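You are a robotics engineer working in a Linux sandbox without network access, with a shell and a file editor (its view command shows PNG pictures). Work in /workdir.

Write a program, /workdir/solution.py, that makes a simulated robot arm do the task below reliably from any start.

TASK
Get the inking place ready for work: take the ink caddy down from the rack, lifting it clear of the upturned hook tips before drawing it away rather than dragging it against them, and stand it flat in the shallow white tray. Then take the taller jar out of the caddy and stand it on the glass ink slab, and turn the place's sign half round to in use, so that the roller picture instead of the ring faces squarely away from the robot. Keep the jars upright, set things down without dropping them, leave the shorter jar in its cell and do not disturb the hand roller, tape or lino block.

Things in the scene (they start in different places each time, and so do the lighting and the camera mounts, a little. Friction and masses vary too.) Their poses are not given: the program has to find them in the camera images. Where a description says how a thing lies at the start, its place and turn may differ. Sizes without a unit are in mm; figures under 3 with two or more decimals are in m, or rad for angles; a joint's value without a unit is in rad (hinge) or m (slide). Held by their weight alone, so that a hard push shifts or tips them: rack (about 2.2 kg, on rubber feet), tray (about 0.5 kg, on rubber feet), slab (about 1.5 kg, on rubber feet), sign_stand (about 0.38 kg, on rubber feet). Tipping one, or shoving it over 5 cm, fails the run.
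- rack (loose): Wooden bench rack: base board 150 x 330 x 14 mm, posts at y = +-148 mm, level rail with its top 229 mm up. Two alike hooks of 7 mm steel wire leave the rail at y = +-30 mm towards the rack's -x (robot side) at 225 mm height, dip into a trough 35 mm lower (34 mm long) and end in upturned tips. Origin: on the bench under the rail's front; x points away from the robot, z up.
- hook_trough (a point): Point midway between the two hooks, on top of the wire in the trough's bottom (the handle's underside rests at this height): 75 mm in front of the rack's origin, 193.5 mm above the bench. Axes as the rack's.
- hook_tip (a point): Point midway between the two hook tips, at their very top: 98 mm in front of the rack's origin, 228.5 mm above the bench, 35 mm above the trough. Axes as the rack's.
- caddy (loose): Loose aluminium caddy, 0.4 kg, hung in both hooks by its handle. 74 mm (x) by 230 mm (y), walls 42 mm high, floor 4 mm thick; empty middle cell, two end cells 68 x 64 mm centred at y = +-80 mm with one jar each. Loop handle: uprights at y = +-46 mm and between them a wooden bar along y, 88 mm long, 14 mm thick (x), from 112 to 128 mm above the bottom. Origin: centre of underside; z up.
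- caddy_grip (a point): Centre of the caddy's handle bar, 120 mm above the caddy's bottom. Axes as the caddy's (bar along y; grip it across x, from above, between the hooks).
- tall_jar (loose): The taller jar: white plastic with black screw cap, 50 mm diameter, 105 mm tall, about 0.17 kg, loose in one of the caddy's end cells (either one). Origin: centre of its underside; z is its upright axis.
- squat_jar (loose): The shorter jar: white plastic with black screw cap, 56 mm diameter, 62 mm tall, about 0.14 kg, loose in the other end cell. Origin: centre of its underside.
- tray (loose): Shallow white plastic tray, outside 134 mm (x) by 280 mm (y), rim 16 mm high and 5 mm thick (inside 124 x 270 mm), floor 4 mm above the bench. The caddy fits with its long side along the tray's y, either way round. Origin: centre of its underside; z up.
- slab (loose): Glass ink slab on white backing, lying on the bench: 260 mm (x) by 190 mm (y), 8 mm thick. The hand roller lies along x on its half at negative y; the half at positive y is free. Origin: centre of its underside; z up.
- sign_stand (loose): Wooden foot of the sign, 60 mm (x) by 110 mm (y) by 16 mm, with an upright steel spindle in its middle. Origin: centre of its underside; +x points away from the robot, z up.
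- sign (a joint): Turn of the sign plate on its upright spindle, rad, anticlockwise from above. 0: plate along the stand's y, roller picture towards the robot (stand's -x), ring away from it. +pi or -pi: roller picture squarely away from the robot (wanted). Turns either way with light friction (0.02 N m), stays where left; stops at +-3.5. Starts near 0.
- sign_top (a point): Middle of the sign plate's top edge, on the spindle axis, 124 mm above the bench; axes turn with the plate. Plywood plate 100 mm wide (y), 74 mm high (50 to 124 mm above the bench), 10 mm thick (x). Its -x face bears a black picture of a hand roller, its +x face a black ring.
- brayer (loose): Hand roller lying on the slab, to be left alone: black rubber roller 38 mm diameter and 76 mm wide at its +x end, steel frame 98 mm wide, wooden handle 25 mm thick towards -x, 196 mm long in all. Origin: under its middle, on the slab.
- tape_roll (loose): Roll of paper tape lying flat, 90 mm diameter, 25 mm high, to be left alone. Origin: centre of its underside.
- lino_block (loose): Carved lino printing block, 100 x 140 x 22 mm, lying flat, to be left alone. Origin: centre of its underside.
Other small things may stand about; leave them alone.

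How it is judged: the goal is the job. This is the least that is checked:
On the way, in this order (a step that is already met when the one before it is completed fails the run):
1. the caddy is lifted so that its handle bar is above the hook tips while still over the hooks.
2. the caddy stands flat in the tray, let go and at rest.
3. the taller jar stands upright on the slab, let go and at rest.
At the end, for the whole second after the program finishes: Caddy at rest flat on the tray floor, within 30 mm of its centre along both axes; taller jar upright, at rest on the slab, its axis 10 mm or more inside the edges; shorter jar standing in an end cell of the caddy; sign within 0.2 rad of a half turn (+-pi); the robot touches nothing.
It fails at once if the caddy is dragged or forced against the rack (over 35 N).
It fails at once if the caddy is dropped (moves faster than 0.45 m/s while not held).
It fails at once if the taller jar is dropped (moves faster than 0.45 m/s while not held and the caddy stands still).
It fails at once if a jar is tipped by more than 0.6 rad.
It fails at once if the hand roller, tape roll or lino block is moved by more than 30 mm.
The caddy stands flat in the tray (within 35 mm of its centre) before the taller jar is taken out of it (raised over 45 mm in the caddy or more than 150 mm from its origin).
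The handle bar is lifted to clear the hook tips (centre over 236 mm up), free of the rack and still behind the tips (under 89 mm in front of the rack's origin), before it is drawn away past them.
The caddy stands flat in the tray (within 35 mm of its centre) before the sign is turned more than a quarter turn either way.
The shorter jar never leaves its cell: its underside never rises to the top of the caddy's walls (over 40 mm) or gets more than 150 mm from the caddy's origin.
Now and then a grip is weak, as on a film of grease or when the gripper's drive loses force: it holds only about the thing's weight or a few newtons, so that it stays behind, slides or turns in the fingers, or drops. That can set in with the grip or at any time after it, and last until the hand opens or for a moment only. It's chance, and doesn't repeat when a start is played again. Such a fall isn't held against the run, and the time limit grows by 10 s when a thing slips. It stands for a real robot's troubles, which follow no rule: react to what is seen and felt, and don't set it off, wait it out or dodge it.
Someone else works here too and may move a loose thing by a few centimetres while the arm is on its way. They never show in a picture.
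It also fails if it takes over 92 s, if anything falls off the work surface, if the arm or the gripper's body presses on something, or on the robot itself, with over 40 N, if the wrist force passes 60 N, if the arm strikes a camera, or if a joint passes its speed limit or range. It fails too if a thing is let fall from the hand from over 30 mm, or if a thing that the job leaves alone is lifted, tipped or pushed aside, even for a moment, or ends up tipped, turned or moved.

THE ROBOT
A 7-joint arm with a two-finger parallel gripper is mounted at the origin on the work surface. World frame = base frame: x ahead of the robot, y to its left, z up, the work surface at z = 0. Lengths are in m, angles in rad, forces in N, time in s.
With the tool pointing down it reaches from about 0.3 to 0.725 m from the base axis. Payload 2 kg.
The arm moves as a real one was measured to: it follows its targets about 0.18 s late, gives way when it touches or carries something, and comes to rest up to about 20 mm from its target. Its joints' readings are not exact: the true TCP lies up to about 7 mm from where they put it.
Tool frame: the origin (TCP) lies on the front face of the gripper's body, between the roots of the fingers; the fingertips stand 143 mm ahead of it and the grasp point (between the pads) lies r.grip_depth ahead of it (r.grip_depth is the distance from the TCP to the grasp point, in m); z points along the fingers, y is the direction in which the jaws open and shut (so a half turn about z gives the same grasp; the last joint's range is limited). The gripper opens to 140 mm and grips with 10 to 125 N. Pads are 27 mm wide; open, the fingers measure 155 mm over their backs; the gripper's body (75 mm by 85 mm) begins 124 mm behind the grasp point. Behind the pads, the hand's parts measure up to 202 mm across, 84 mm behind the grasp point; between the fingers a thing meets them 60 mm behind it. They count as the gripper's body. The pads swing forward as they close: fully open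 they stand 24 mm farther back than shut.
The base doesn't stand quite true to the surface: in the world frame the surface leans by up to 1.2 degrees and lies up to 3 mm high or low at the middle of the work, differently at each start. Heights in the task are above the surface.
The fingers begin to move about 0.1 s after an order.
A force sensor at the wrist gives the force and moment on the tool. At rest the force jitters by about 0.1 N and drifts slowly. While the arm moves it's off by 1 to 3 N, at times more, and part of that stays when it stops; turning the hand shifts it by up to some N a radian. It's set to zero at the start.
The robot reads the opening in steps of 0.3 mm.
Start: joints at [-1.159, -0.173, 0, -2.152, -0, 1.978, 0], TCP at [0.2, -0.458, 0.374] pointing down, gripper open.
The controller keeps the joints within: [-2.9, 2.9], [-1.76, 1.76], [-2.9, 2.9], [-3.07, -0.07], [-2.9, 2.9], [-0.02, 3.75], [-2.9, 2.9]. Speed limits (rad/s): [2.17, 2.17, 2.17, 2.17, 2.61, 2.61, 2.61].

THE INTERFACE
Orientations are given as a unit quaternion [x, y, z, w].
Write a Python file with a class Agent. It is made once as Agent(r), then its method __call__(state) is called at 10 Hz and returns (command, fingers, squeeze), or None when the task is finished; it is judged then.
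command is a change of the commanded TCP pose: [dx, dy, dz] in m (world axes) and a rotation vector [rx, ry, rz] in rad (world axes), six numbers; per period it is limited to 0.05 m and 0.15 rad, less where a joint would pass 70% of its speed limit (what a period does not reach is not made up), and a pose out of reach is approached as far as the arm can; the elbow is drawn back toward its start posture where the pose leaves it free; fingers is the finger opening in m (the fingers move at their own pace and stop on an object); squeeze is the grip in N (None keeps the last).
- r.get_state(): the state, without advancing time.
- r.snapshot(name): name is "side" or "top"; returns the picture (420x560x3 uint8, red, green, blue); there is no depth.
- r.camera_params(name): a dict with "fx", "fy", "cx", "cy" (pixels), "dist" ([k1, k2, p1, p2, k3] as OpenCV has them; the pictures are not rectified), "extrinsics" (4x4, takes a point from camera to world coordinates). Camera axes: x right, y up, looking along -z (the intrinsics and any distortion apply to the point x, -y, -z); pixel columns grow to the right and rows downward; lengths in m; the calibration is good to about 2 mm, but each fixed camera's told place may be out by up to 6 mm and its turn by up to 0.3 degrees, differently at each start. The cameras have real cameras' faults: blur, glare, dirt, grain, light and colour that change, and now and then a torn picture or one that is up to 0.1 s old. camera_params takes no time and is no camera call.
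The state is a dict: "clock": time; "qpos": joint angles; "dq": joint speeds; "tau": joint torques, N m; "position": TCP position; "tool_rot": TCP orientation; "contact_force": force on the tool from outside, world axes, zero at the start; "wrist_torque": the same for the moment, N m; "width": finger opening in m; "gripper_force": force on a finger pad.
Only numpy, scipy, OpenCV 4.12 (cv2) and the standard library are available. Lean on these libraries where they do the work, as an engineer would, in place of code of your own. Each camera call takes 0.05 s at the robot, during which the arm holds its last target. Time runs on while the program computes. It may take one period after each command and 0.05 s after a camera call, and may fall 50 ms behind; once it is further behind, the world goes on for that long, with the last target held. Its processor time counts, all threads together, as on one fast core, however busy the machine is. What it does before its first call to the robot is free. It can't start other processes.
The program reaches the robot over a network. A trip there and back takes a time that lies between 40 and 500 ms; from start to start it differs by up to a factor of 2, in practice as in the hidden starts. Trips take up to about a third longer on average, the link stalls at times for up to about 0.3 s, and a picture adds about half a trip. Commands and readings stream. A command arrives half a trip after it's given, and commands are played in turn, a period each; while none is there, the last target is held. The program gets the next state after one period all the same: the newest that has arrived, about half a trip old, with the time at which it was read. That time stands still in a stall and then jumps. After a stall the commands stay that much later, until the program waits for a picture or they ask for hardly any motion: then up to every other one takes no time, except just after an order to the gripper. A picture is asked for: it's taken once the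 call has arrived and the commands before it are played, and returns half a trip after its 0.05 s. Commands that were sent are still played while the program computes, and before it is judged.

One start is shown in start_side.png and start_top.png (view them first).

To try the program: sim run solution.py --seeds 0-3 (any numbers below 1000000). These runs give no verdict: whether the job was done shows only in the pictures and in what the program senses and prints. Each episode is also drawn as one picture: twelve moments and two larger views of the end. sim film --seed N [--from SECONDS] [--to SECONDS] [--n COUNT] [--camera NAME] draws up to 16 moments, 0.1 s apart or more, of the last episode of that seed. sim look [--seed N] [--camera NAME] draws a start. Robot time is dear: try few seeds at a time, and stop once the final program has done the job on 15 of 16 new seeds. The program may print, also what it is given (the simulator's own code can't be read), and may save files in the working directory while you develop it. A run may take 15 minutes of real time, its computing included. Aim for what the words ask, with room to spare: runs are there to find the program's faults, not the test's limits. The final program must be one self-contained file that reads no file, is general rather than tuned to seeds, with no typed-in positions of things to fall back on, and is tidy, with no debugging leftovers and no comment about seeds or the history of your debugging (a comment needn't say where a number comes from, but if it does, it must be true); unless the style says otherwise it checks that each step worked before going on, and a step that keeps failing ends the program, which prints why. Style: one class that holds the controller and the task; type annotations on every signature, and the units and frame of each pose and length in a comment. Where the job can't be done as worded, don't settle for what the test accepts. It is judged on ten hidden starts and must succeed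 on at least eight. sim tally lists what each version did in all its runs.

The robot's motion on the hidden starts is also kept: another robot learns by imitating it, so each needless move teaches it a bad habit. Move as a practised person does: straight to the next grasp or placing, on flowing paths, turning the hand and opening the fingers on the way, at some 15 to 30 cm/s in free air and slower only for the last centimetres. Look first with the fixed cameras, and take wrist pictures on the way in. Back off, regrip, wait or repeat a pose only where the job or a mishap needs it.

View /workdir/start_side.png

View /workdir/start_top.png

```bash
cd /workdir; ls -la; sim --help; sim run --help; sim look --help; sim film --help; nproc; python3 -V
```

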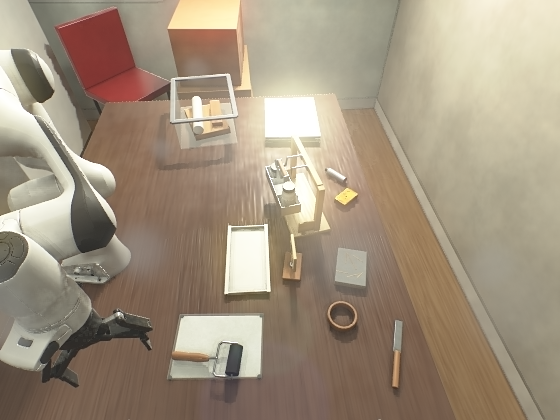

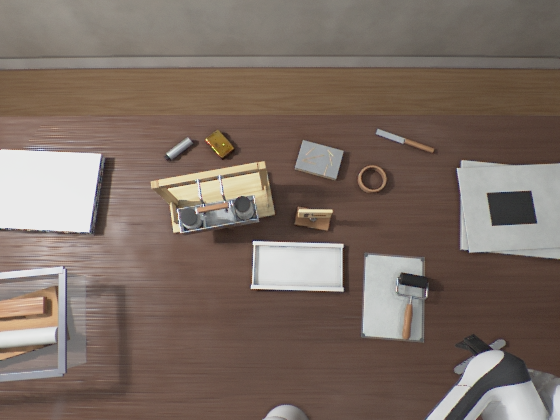

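```text
total 556
drwxr-xr-x  3 agent agent   4096 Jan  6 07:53 .
drwxr-xr-x 23 root  root    4096 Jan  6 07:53 ..
drwxr-xr-x  2 agent agent   4096 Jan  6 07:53 pics
-rw-r--r--  1 agent agent 259099 Jan  1  1970 start_side.png
-rw-r--r--  1 agent agent 293964 Jan  1  1970 start_top.png
usage: sim [-h] {run,look,film,tally} ...

positional arguments:
  {run,look,film,tally}

options:
  -h, --help            show this help message and exit
usage: sim run [-h] [--seeds SEEDS] [--film] program

positional arguments:
  program

options:
  -h, --help     show this help message and exit
  --seeds SEEDS
  --film
usage: sim look [-h] [--seed SEED] [--camera CAMERA]

options:
  -h, --help       show this help message and exit
  --seed SEED
  --camera CAMERA
usage: sim film [-h] [--seed SEED] [--from START] [--to STOP] [--n N]
                [--camera CAMERA]

options:
  -h, --help       show this help message and exit
  --seed SEED
  --from START
  --to STOP
  --n N
  --camera CAMERA
4
Python 3.13.15
```

```bash
cd /workdir; for s in 0 1 2; do sim look --seed $s; done; ls -la pics; sim tally; python3 -c "import cv2,scipy,numpy;print(cv2.__version__,scipy.__version__,numpy.__version__)"; pip list 2>/dev/null
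```

```text
picture: /workdir/pics/look_1.png
picture: /workdir/pics/look_2.png
picture: /workdir/pics/look_3.png
total 840
drwxr-xr-x 2 agent agent   4096 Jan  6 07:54 .
drwxr-xr-x 3 agent agent   4096 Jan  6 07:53 ..
-rw-r--r-- 1 agent agent 275518 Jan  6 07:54 look_1.png
-rw-r--r-- 1 agent agent 291421 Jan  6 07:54 look_2.png
-rw-r--r-- 1 agent agent 275781 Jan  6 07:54 look_3.png
no runs yet
4.12.0 1.16.1 2.3.5
```

View /workdir/pics/look_1.png

View /workdir/pics/look_2.png

View /workdir/pics/look_3.png

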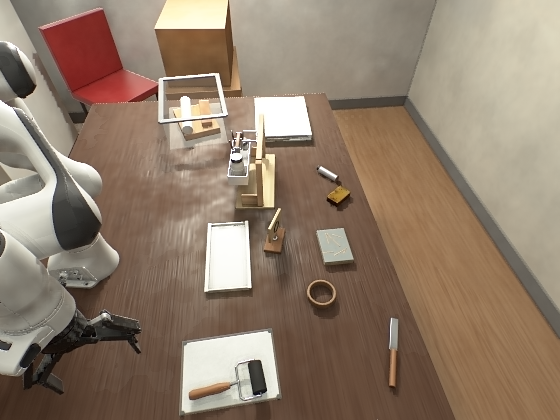

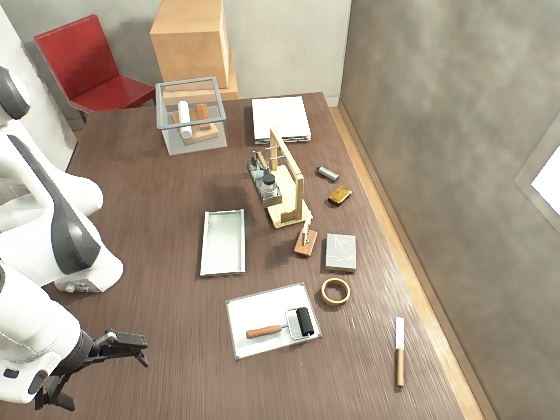

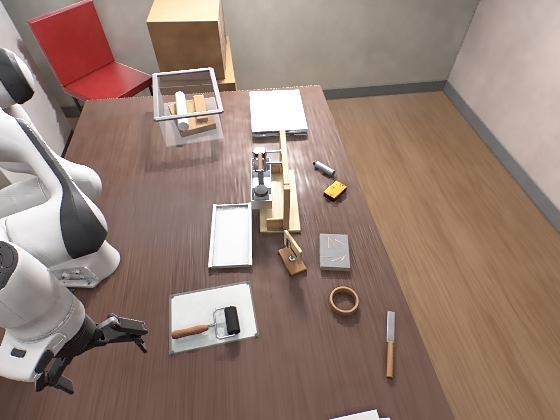

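```bash
cd /workdir; mkdir -p data dev; cat > dev/grab.py <<'E'
import numpy as np, pickle, time, os
class Agent:
    def __init__(s,r):
        s.r=r
    def __call__(s,st):
        r=s.r
        d={'st':st,'gd':r.grip_depth,'im':{},'cam':{}}
        for n in('top','side'):
            d['cam'][n]=r.camera_params(n)
            d['im'][n]=[]
            for k in range(2):
                d['im'][n].append(r.snapshot(n)); print(r.get_state()['clock'],end=' ')
        print(st,r.grip_depth,d['cam'])
        pickle.dump(d,open('data/g_%d.pkl'%time.time_ns(),'wb'))
        return None
E
time sim run dev/grab.py --seeds 0-0; ls data pics
```

```text
seed 0: ran (1.94 s)
  peaks (forces smoothed over 0.04 s; joint_speed as a share of its limit): {'wrist_N': 0.09, 'joint_speed': 0.0}
  printed:
    0.1167 0.2583 0.45 0.6083 {'clock': 0.0, 'qpos': array([-1.15900122e+00, -1.71961408e-01,  2.19606171e-06, -2.15346723e+00,
           -2.59155096e-08,  1.97831228e+00,  2.19723166e-06]), 'dq': array([-0.00077222, -0.00030547, -0.00076499,  0.0001366 ,  0.00056313,
            0.00127768, -0.00033939]), 'tau': array([ -0.1302568 , -25.58086581,  -0.28602521,  24.30929281,
             0.64911644,   2.68014731,   0.03481666]), 'position': array([ 0.199949  , -0.45779047,  0.37273366]), 'tool_rot': array([ 0.83673515, -0.54760546, -0.00133619, -0.00087423]), 'contact_force': array([0., 0., 0.]), 'wrist_torque': array([-0.00323992, -0.0020957 , -0.00487336]), 'gripper_force': 0.0, 'width': 0.139878} 0.1243 {'top': {'fx': 405.2241666666667, 'fy': 405.0491666666667, 'cx': 279.6808333333333, 'cy': 214.36499999999998, 'dist': array([-7.390e-03, -5.318e-02, -5.800e-04,  2.000e-05,  3.621e-02]), 'extrinsics': array([[-0.0236172 ,  0.97373459, -0.22645788,  0.35897551],
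           [-0.9996316 , -0.02603178, -0.00768156, -0.00599664],
           [-0.01337491,  0.22619303,  0.97399067,  1.2911383 ],
           [ 0.        ,  0.        ,  0.        ,  1.        ]])}, 'side': {'fx': 349.5625, 'fy': 349.5625, 'cx': 280.90000000000003, 'cy': 217.375, 'dist': array([0.0338, 0.    , 0.    , 0.    , 0.    ]), 'extrinsics': array([[ 0.99305129,  0.08466202, -0.08174025,  0.5316346 ],
           [-0.11764284,  0.73216215, -0.67089399, -0.75753507],
           [ 0.00304787,  0.6758483 ,  0.73703446,  0.98966553],
           [ 0.        ,  0.        ,  0.        ,  1.        ]])}}
1 run
data:
g_1799222090446331888.pkl

pics:
look_1.png
look_2.png
look_3.png

real	0m8.339s
user	0m0.046s
sys	0m0.016s
```

```bash
cd /workdir; sed -i 's/print(st,r.grip_depth,d\[.cam.\])/pass/' dev/grab.py; time sim run dev/grab.py --seeds 1-15 | grep -v peaks | head -60; ls data
cat > dev/util.py <<'E'
import numpy as np, pickle, glob, cv2
def load(): return [pickle.load(open(f,'rb')) for f in sorted(glob.glob('/workdir/data/g_*.pkl'))]
def save(n,im): cv2.imwrite('/workdir/pics/'+n+'.png',im[...,::-1])
def grid(ims,c):
    while len(ims)%c: ims.append(ims[0]*0)
    return np.vstack([np.hstack(ims[i:i+c]) for i in range(0,len(ims),c)])
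E
cd dev; python3 -c "
from util import *
D=load()
save('tops',grid([d['im']['top'][0][100:400,90:490] for d in D],4))
save('sides',grid([d['im']['side'][0][90:420,100:440] for d in D],4))
for d in D: print(d['cam']['top']['extrinsics'][:3,3],d['cam']['side']['extrinsics'][:3,3])
"
```

```text
seed 1: ran (2.19 s)
  printed:
    0.1583 0.4 0.625 0.8333 
seed 2: ran (2.07 s)
  printed:
    0.2167 0.375 0.5583 0.7417 
seed 3: ran (1.97 s)
  printed:
    0.125 0.3 0.475 0.6417 
seed 4: ran (1.96 s)
  printed:
    0.1333 0.275 0.4583 0.625 
seed 5: ran (2.17 s)
  printed:
    0.1167 0.475 0.6417 0.825 
seed 6: ran (2.2 s)
  printed:
    0.1667 0.4 0.625 0.85 
seed 7: ran (2.09 s)
  printed:
    0.1333 0.35 0.5333 0.7417 
seed 8: ran (1.88 s)
  printed:
    0.125 0.2667 0.4167 0.55 
seed 9: ran (1.87 s)
  printed:
    0.1167 0.2667 0.4 0.5417 
seed 10: ran (2.02 s)
  printed:
    0.1333 0.3167 0.4917 0.675 
seed 11: ran (2.03 s)
  printed:
    0.1417 0.3167 0.5 0.6917 
seed 12: ran (1.99 s)
  printed:
    0.125 0.3167 0.4833 0.65 
seed 13: ran (2.11 s)
  printed:
    0.1333 0.35 0.5583 0.7667 
seed 14: ran (2.02 s)
  printed:
    0.1417 0.3167 0.4917 0.675 
seed 15: ran (1.91 s)
  printed:
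    0.125 0.275 0.4333 0.5667 
15 run
g_1799222090446331888.pkl
g_1799222107725943565.pkl
g_1799222108248368251.pkl
g_1799222109237928272.pkl
g_1799222109310373263.pkl
g_1799222119451536577.pkl
g_1799222121037832279.pkl
g_1799222121704630277.pkl
g_1799222121907356558.pkl
g_1799222130619466640.pkl
g_1799222132752860804.pkl
g_1799222132808496479.pkl
g_1799222133684326189.pkl
g_1799222141765218449.pkl
g_1799222143511463073.pkl
g_1799222143682190060.pkl
[ 0.35897551 -0.00599664  1.2911383 ] [ 0.5316346  -0.75753507  0.98966553]
[0.34782846 0.01766833 1.31352168] [ 0.52352716 -0.74244588  1.02033843]
[0.36275555 0.0203873  1.31384957] [ 0.54760653 -0.73103349  1.01189307]
[0.33943676 0.01155219 1.30821514] [ 0.49114789 -0.72832598  0.98729614]
[0.35755019 0.01049076 1.3191376 ] [ 0.55858197 -0.75565609  1.03092905]
[0.35145749 0.00844566 1.29994816] [ 0.51425891 -0.7527812   1.00147659]
[3.96758943e-01 2.51002341e-04 1.30868017e+00] [ 0.54583532 -0.74942065  1.00963026]
[ 0.32570589 -0.01147576  1.29208608] [ 0.50339284 -0.76713334  1.00376477]
[0.3820681  0.02958628 1.30686271] [ 0.55310219 -0.74309495  1.03559243]
[0.36908134 0.02765075 1.3169369 ] [ 0.55813544 -0.72264791  1.02360267]
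[ 3.95810698e-01 -7.97168403e-04  1.32443161e+00] [ 0.5624111  -0.73545716  1.03119155]
[0.33774576 0.01945023 1.31534504] [ 0.52997629 -0.74173943  1.03972852]
[0.34350459 0.03803866 1.30045378] [ 0.50074574 -0.71776778  1.03485324]
[0.3906295  0.00889106 1.3190949 ] [ 0.52973354 -0.74557648  1.02311345]
[0.34374359 0.00278119 1.31139066] [ 0.52243477 -0.75047925  1.01119186]
[0.36012455 0.02828446 1.3046688 ] [ 0.51315041 -0.74202352  1.01826445]

real	0m46.258s
user	0m0.038s
sys	0m0.019s
```

View /workdir/pics/tops.png

View /workdir/pics/sides.png

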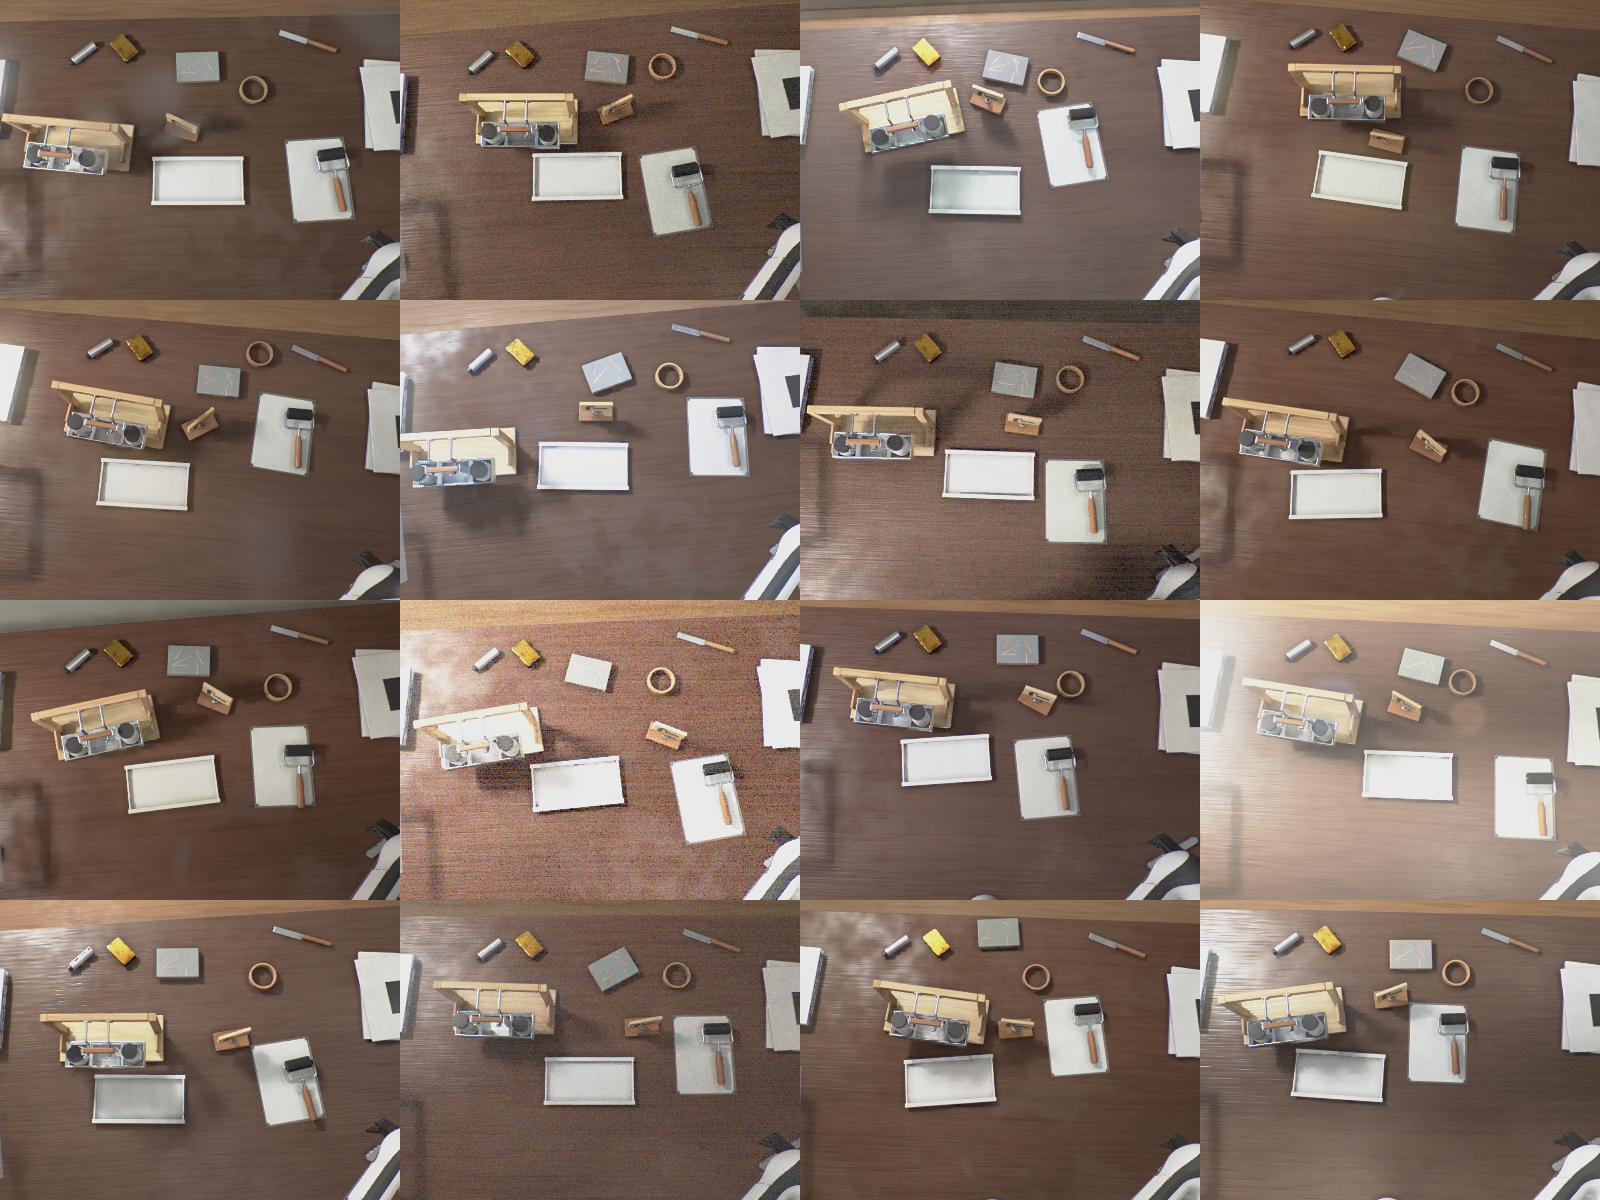

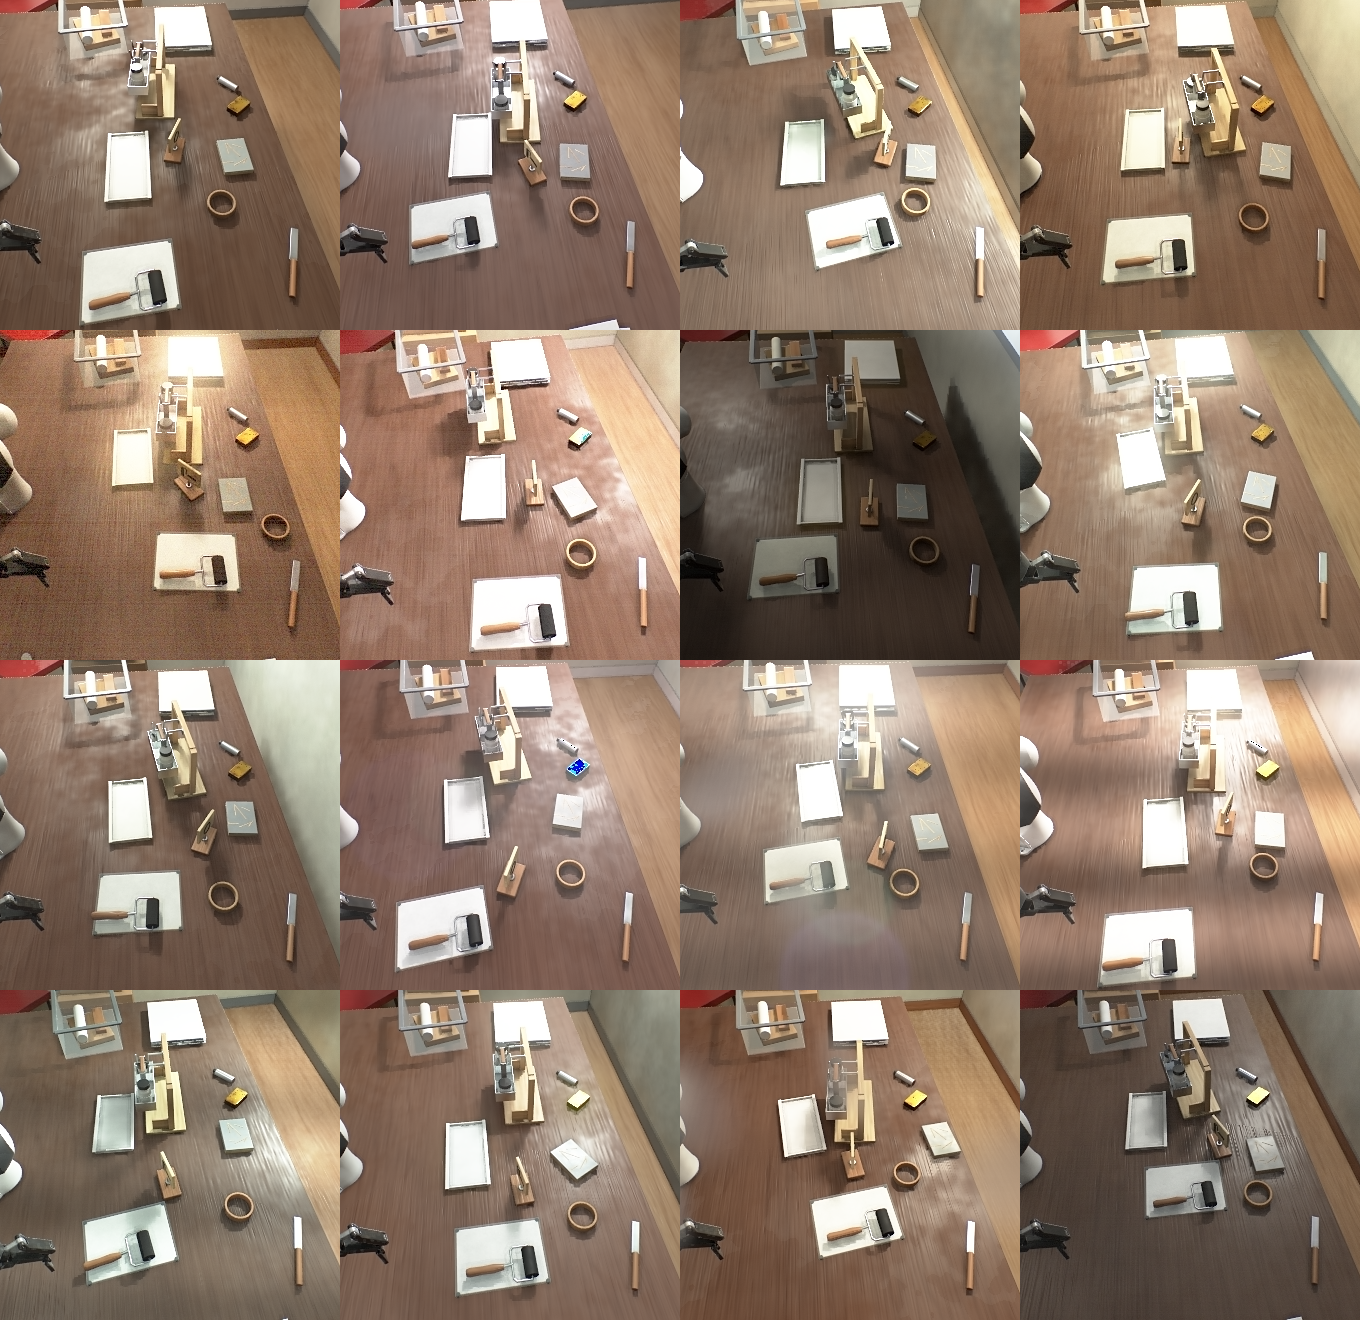

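```bash
cd /workdir/dev; python3 -c "
from util import *
D=load()
def z(i,n,x,y,w=200,h=130,k=4): return cv2.resize(D[i]['im'][n][0][y:y+h,x:x+w],None,fx=k,fy=k,interpolation=cv2.INTER_CUBIC)
save('z1',grid([z(3,'top',160,145),z(8,'top',110,170),z(12,'top',120,200),z(14,'top',150,160),z(4,'top',130,160),z(10,'top',115,155)],2))
save('z2',grid([z(3,'side',240,120,110,150,5),z(8,'side',230,115,110,150,5),z(12,'side',210,115,110,150,5),z(2,'side',230,120,110,150,5),z(0,'side',200,110,110,150,5),z(13,'side',230,110,110,150,5)],3))
"
```

View /workdir/pics/z1.png

View /workdir/pics/z2.png

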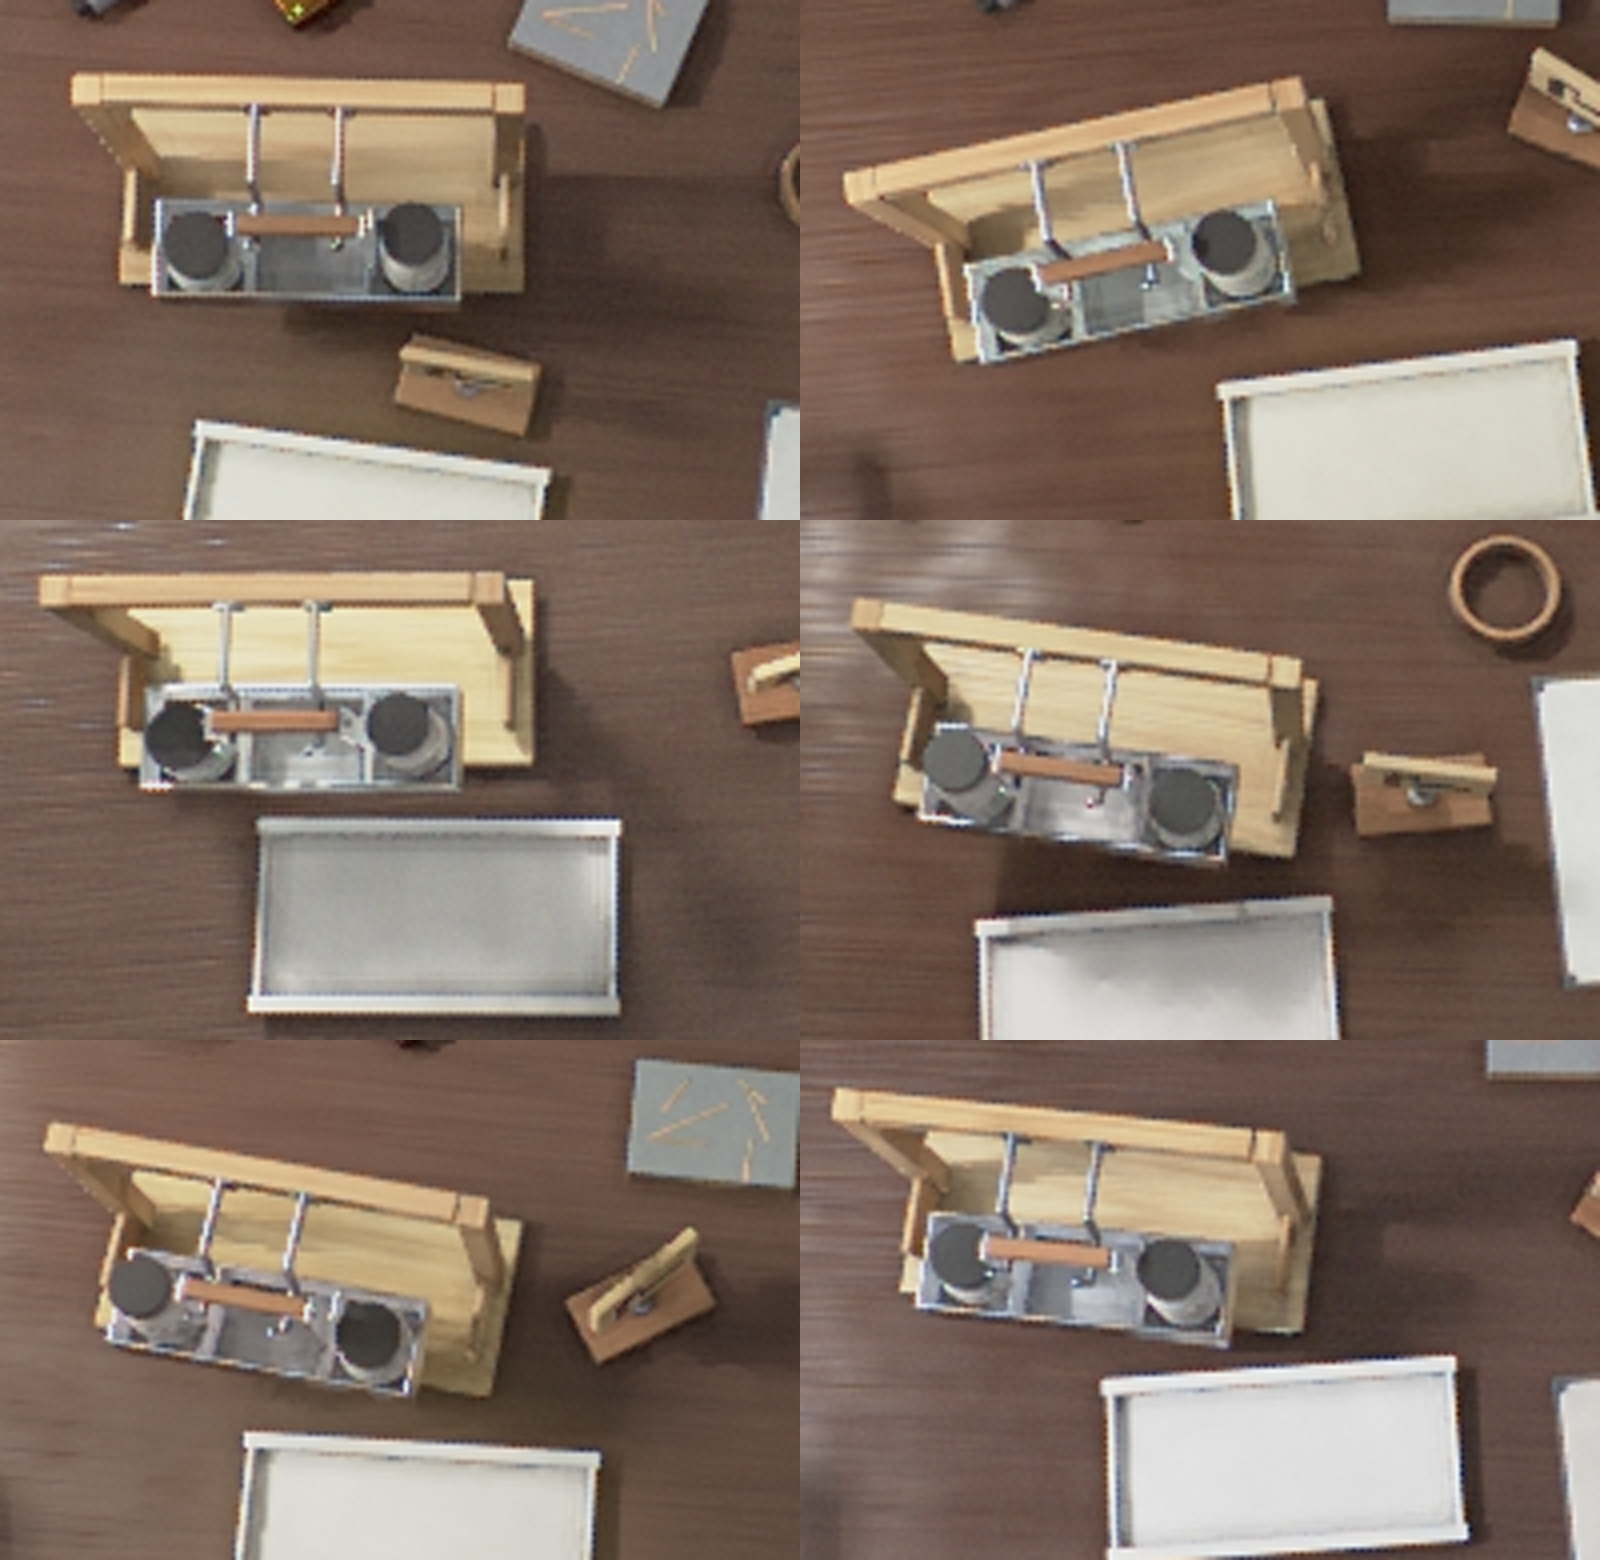

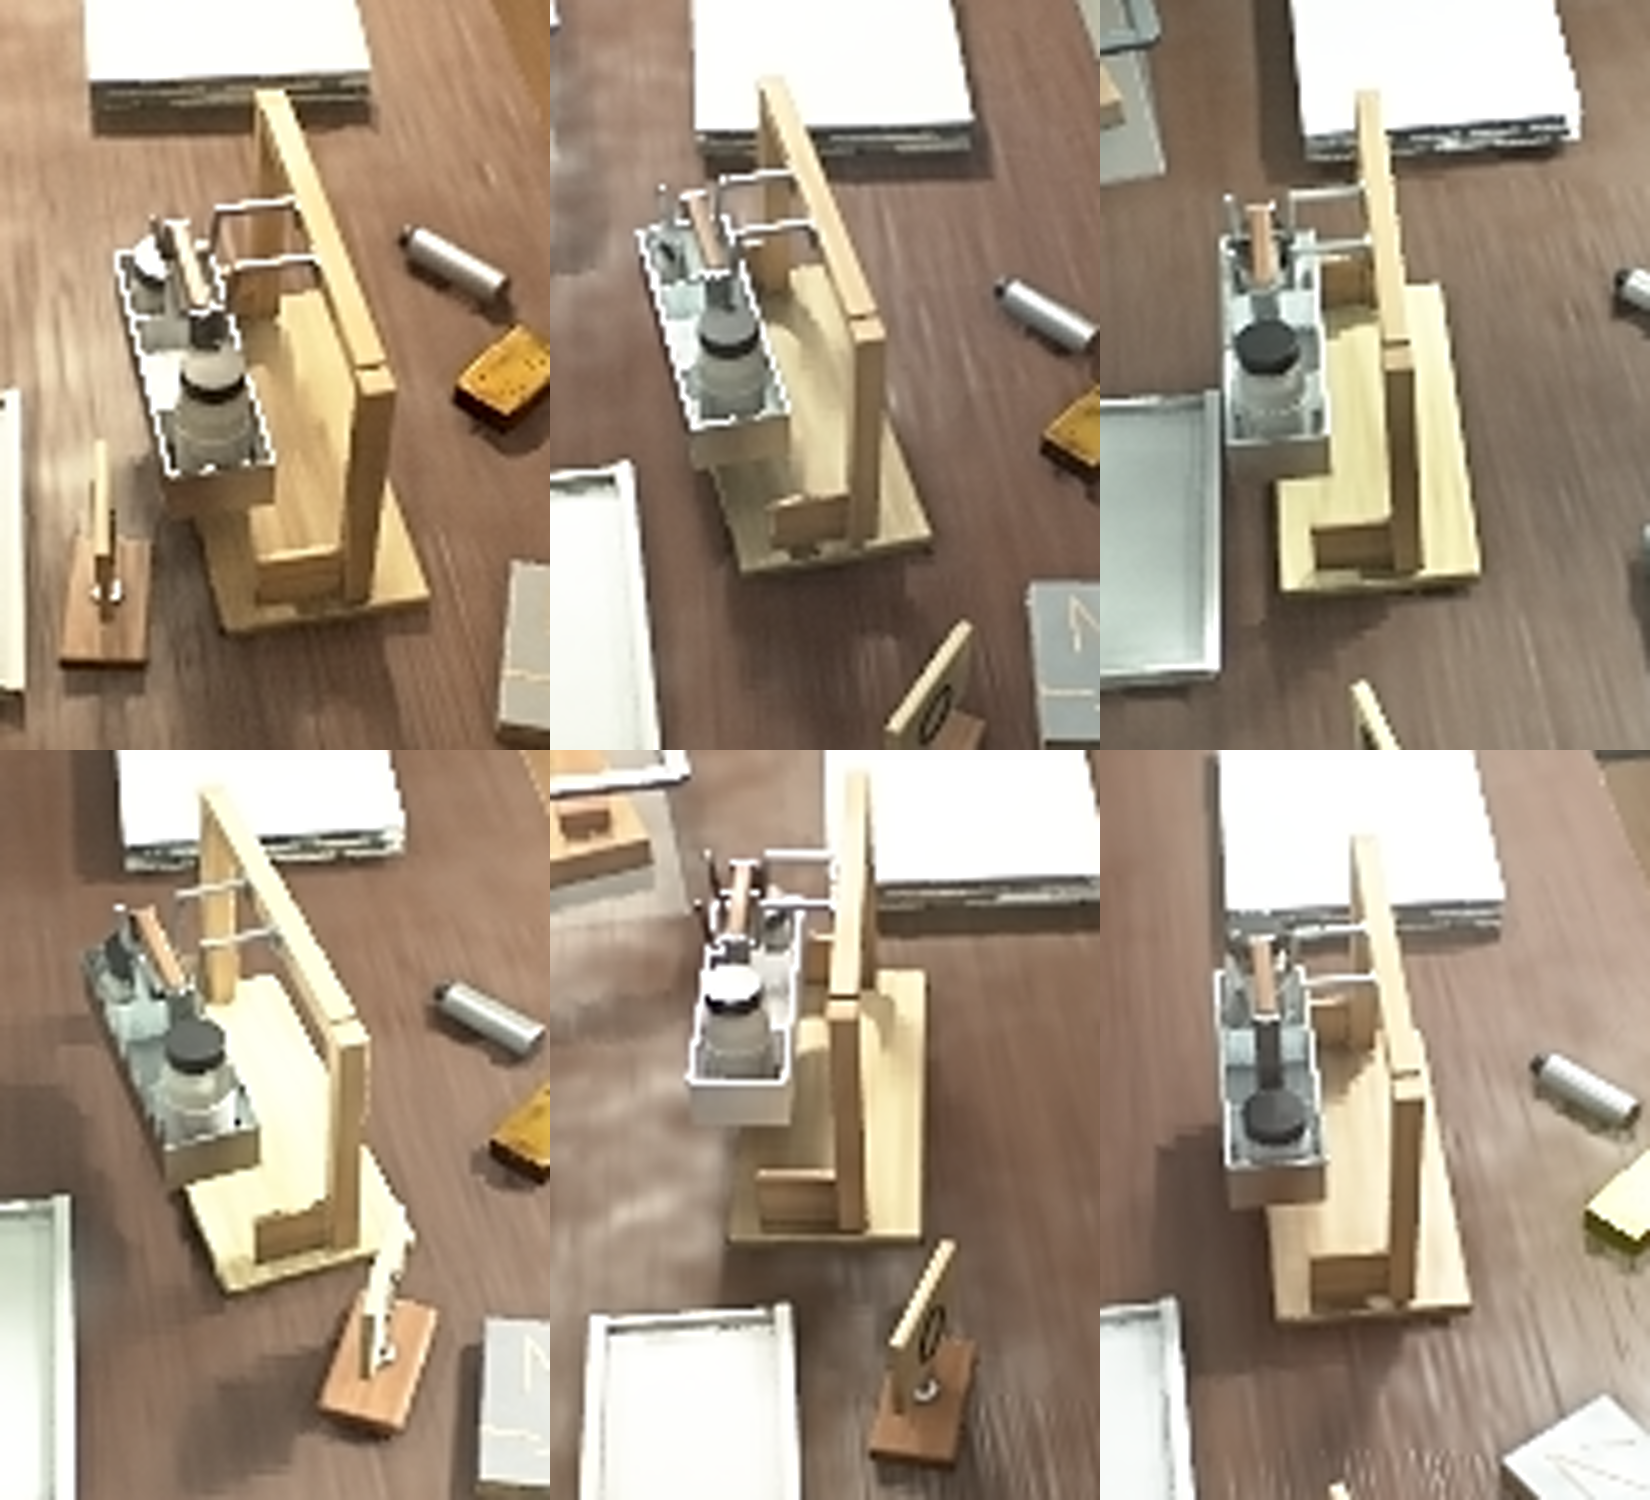

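```bash
cd /workdir/dev; cat >> util.py <<'E'
def proj(cam,P):
    E=cam['extrinsics'];q=((P.reshape(-1,3)-E[:3,3])@E[:3,:3])*[1,-1,-1]
    K=np.array([[cam['fx'],0,cam['cx']],[0,cam['fy'],cam['cy']],[0,0,1]])
    return cv2.projectPoints(q,np.zeros(3),np.zeros(3),K,cam['dist'])[0].reshape(P.shape[:-1]+(2,))
def rect(im,cam,c,z,hx,hy,yaw=0,res=.0005):
    a,b=np.meshgrid(np.arange(hx,-hx,-res),np.arange(hy,-hy,-res),indexing='ij')
    P=np.stack([c[0]+a*np.cos(yaw)-b*np.sin(yaw),c[1]+a*np.sin(yaw)+b*np.cos(yaw),a*0+z],-1)
    return cv2.remap(im,proj(cam,P).astype('f4'),None,cv2.INTER_CUBIC)
def ticks(im,step=20):
    im=im.copy();h,w=im.shape[:2]
    for y in range(h//2%step,h,step):
        for x in range(w//2%step,w,step):
            big=(y-h//2)%100==0 and (x-w//2)%100==0
            cv2.circle(im,(x,y),2 if big else 0,(0,255,255),-1)
    return im
E
python3 -c "
from util import *
d=load()[3];im=np.mean(d['im']['top'],0).astype('u1');c=d['cam']['top']
save('z1',grid([ticks(rect(im,c,p,z,.15,.2)) for p,z in (((.65,.15),.229),((.65,.15),.014),((.65,.15),.2095),((.65,.15),.1235),((.43,.1),.016),((.4,-.3),.008))],2))
"
```

View /workdir/pics/z1.png

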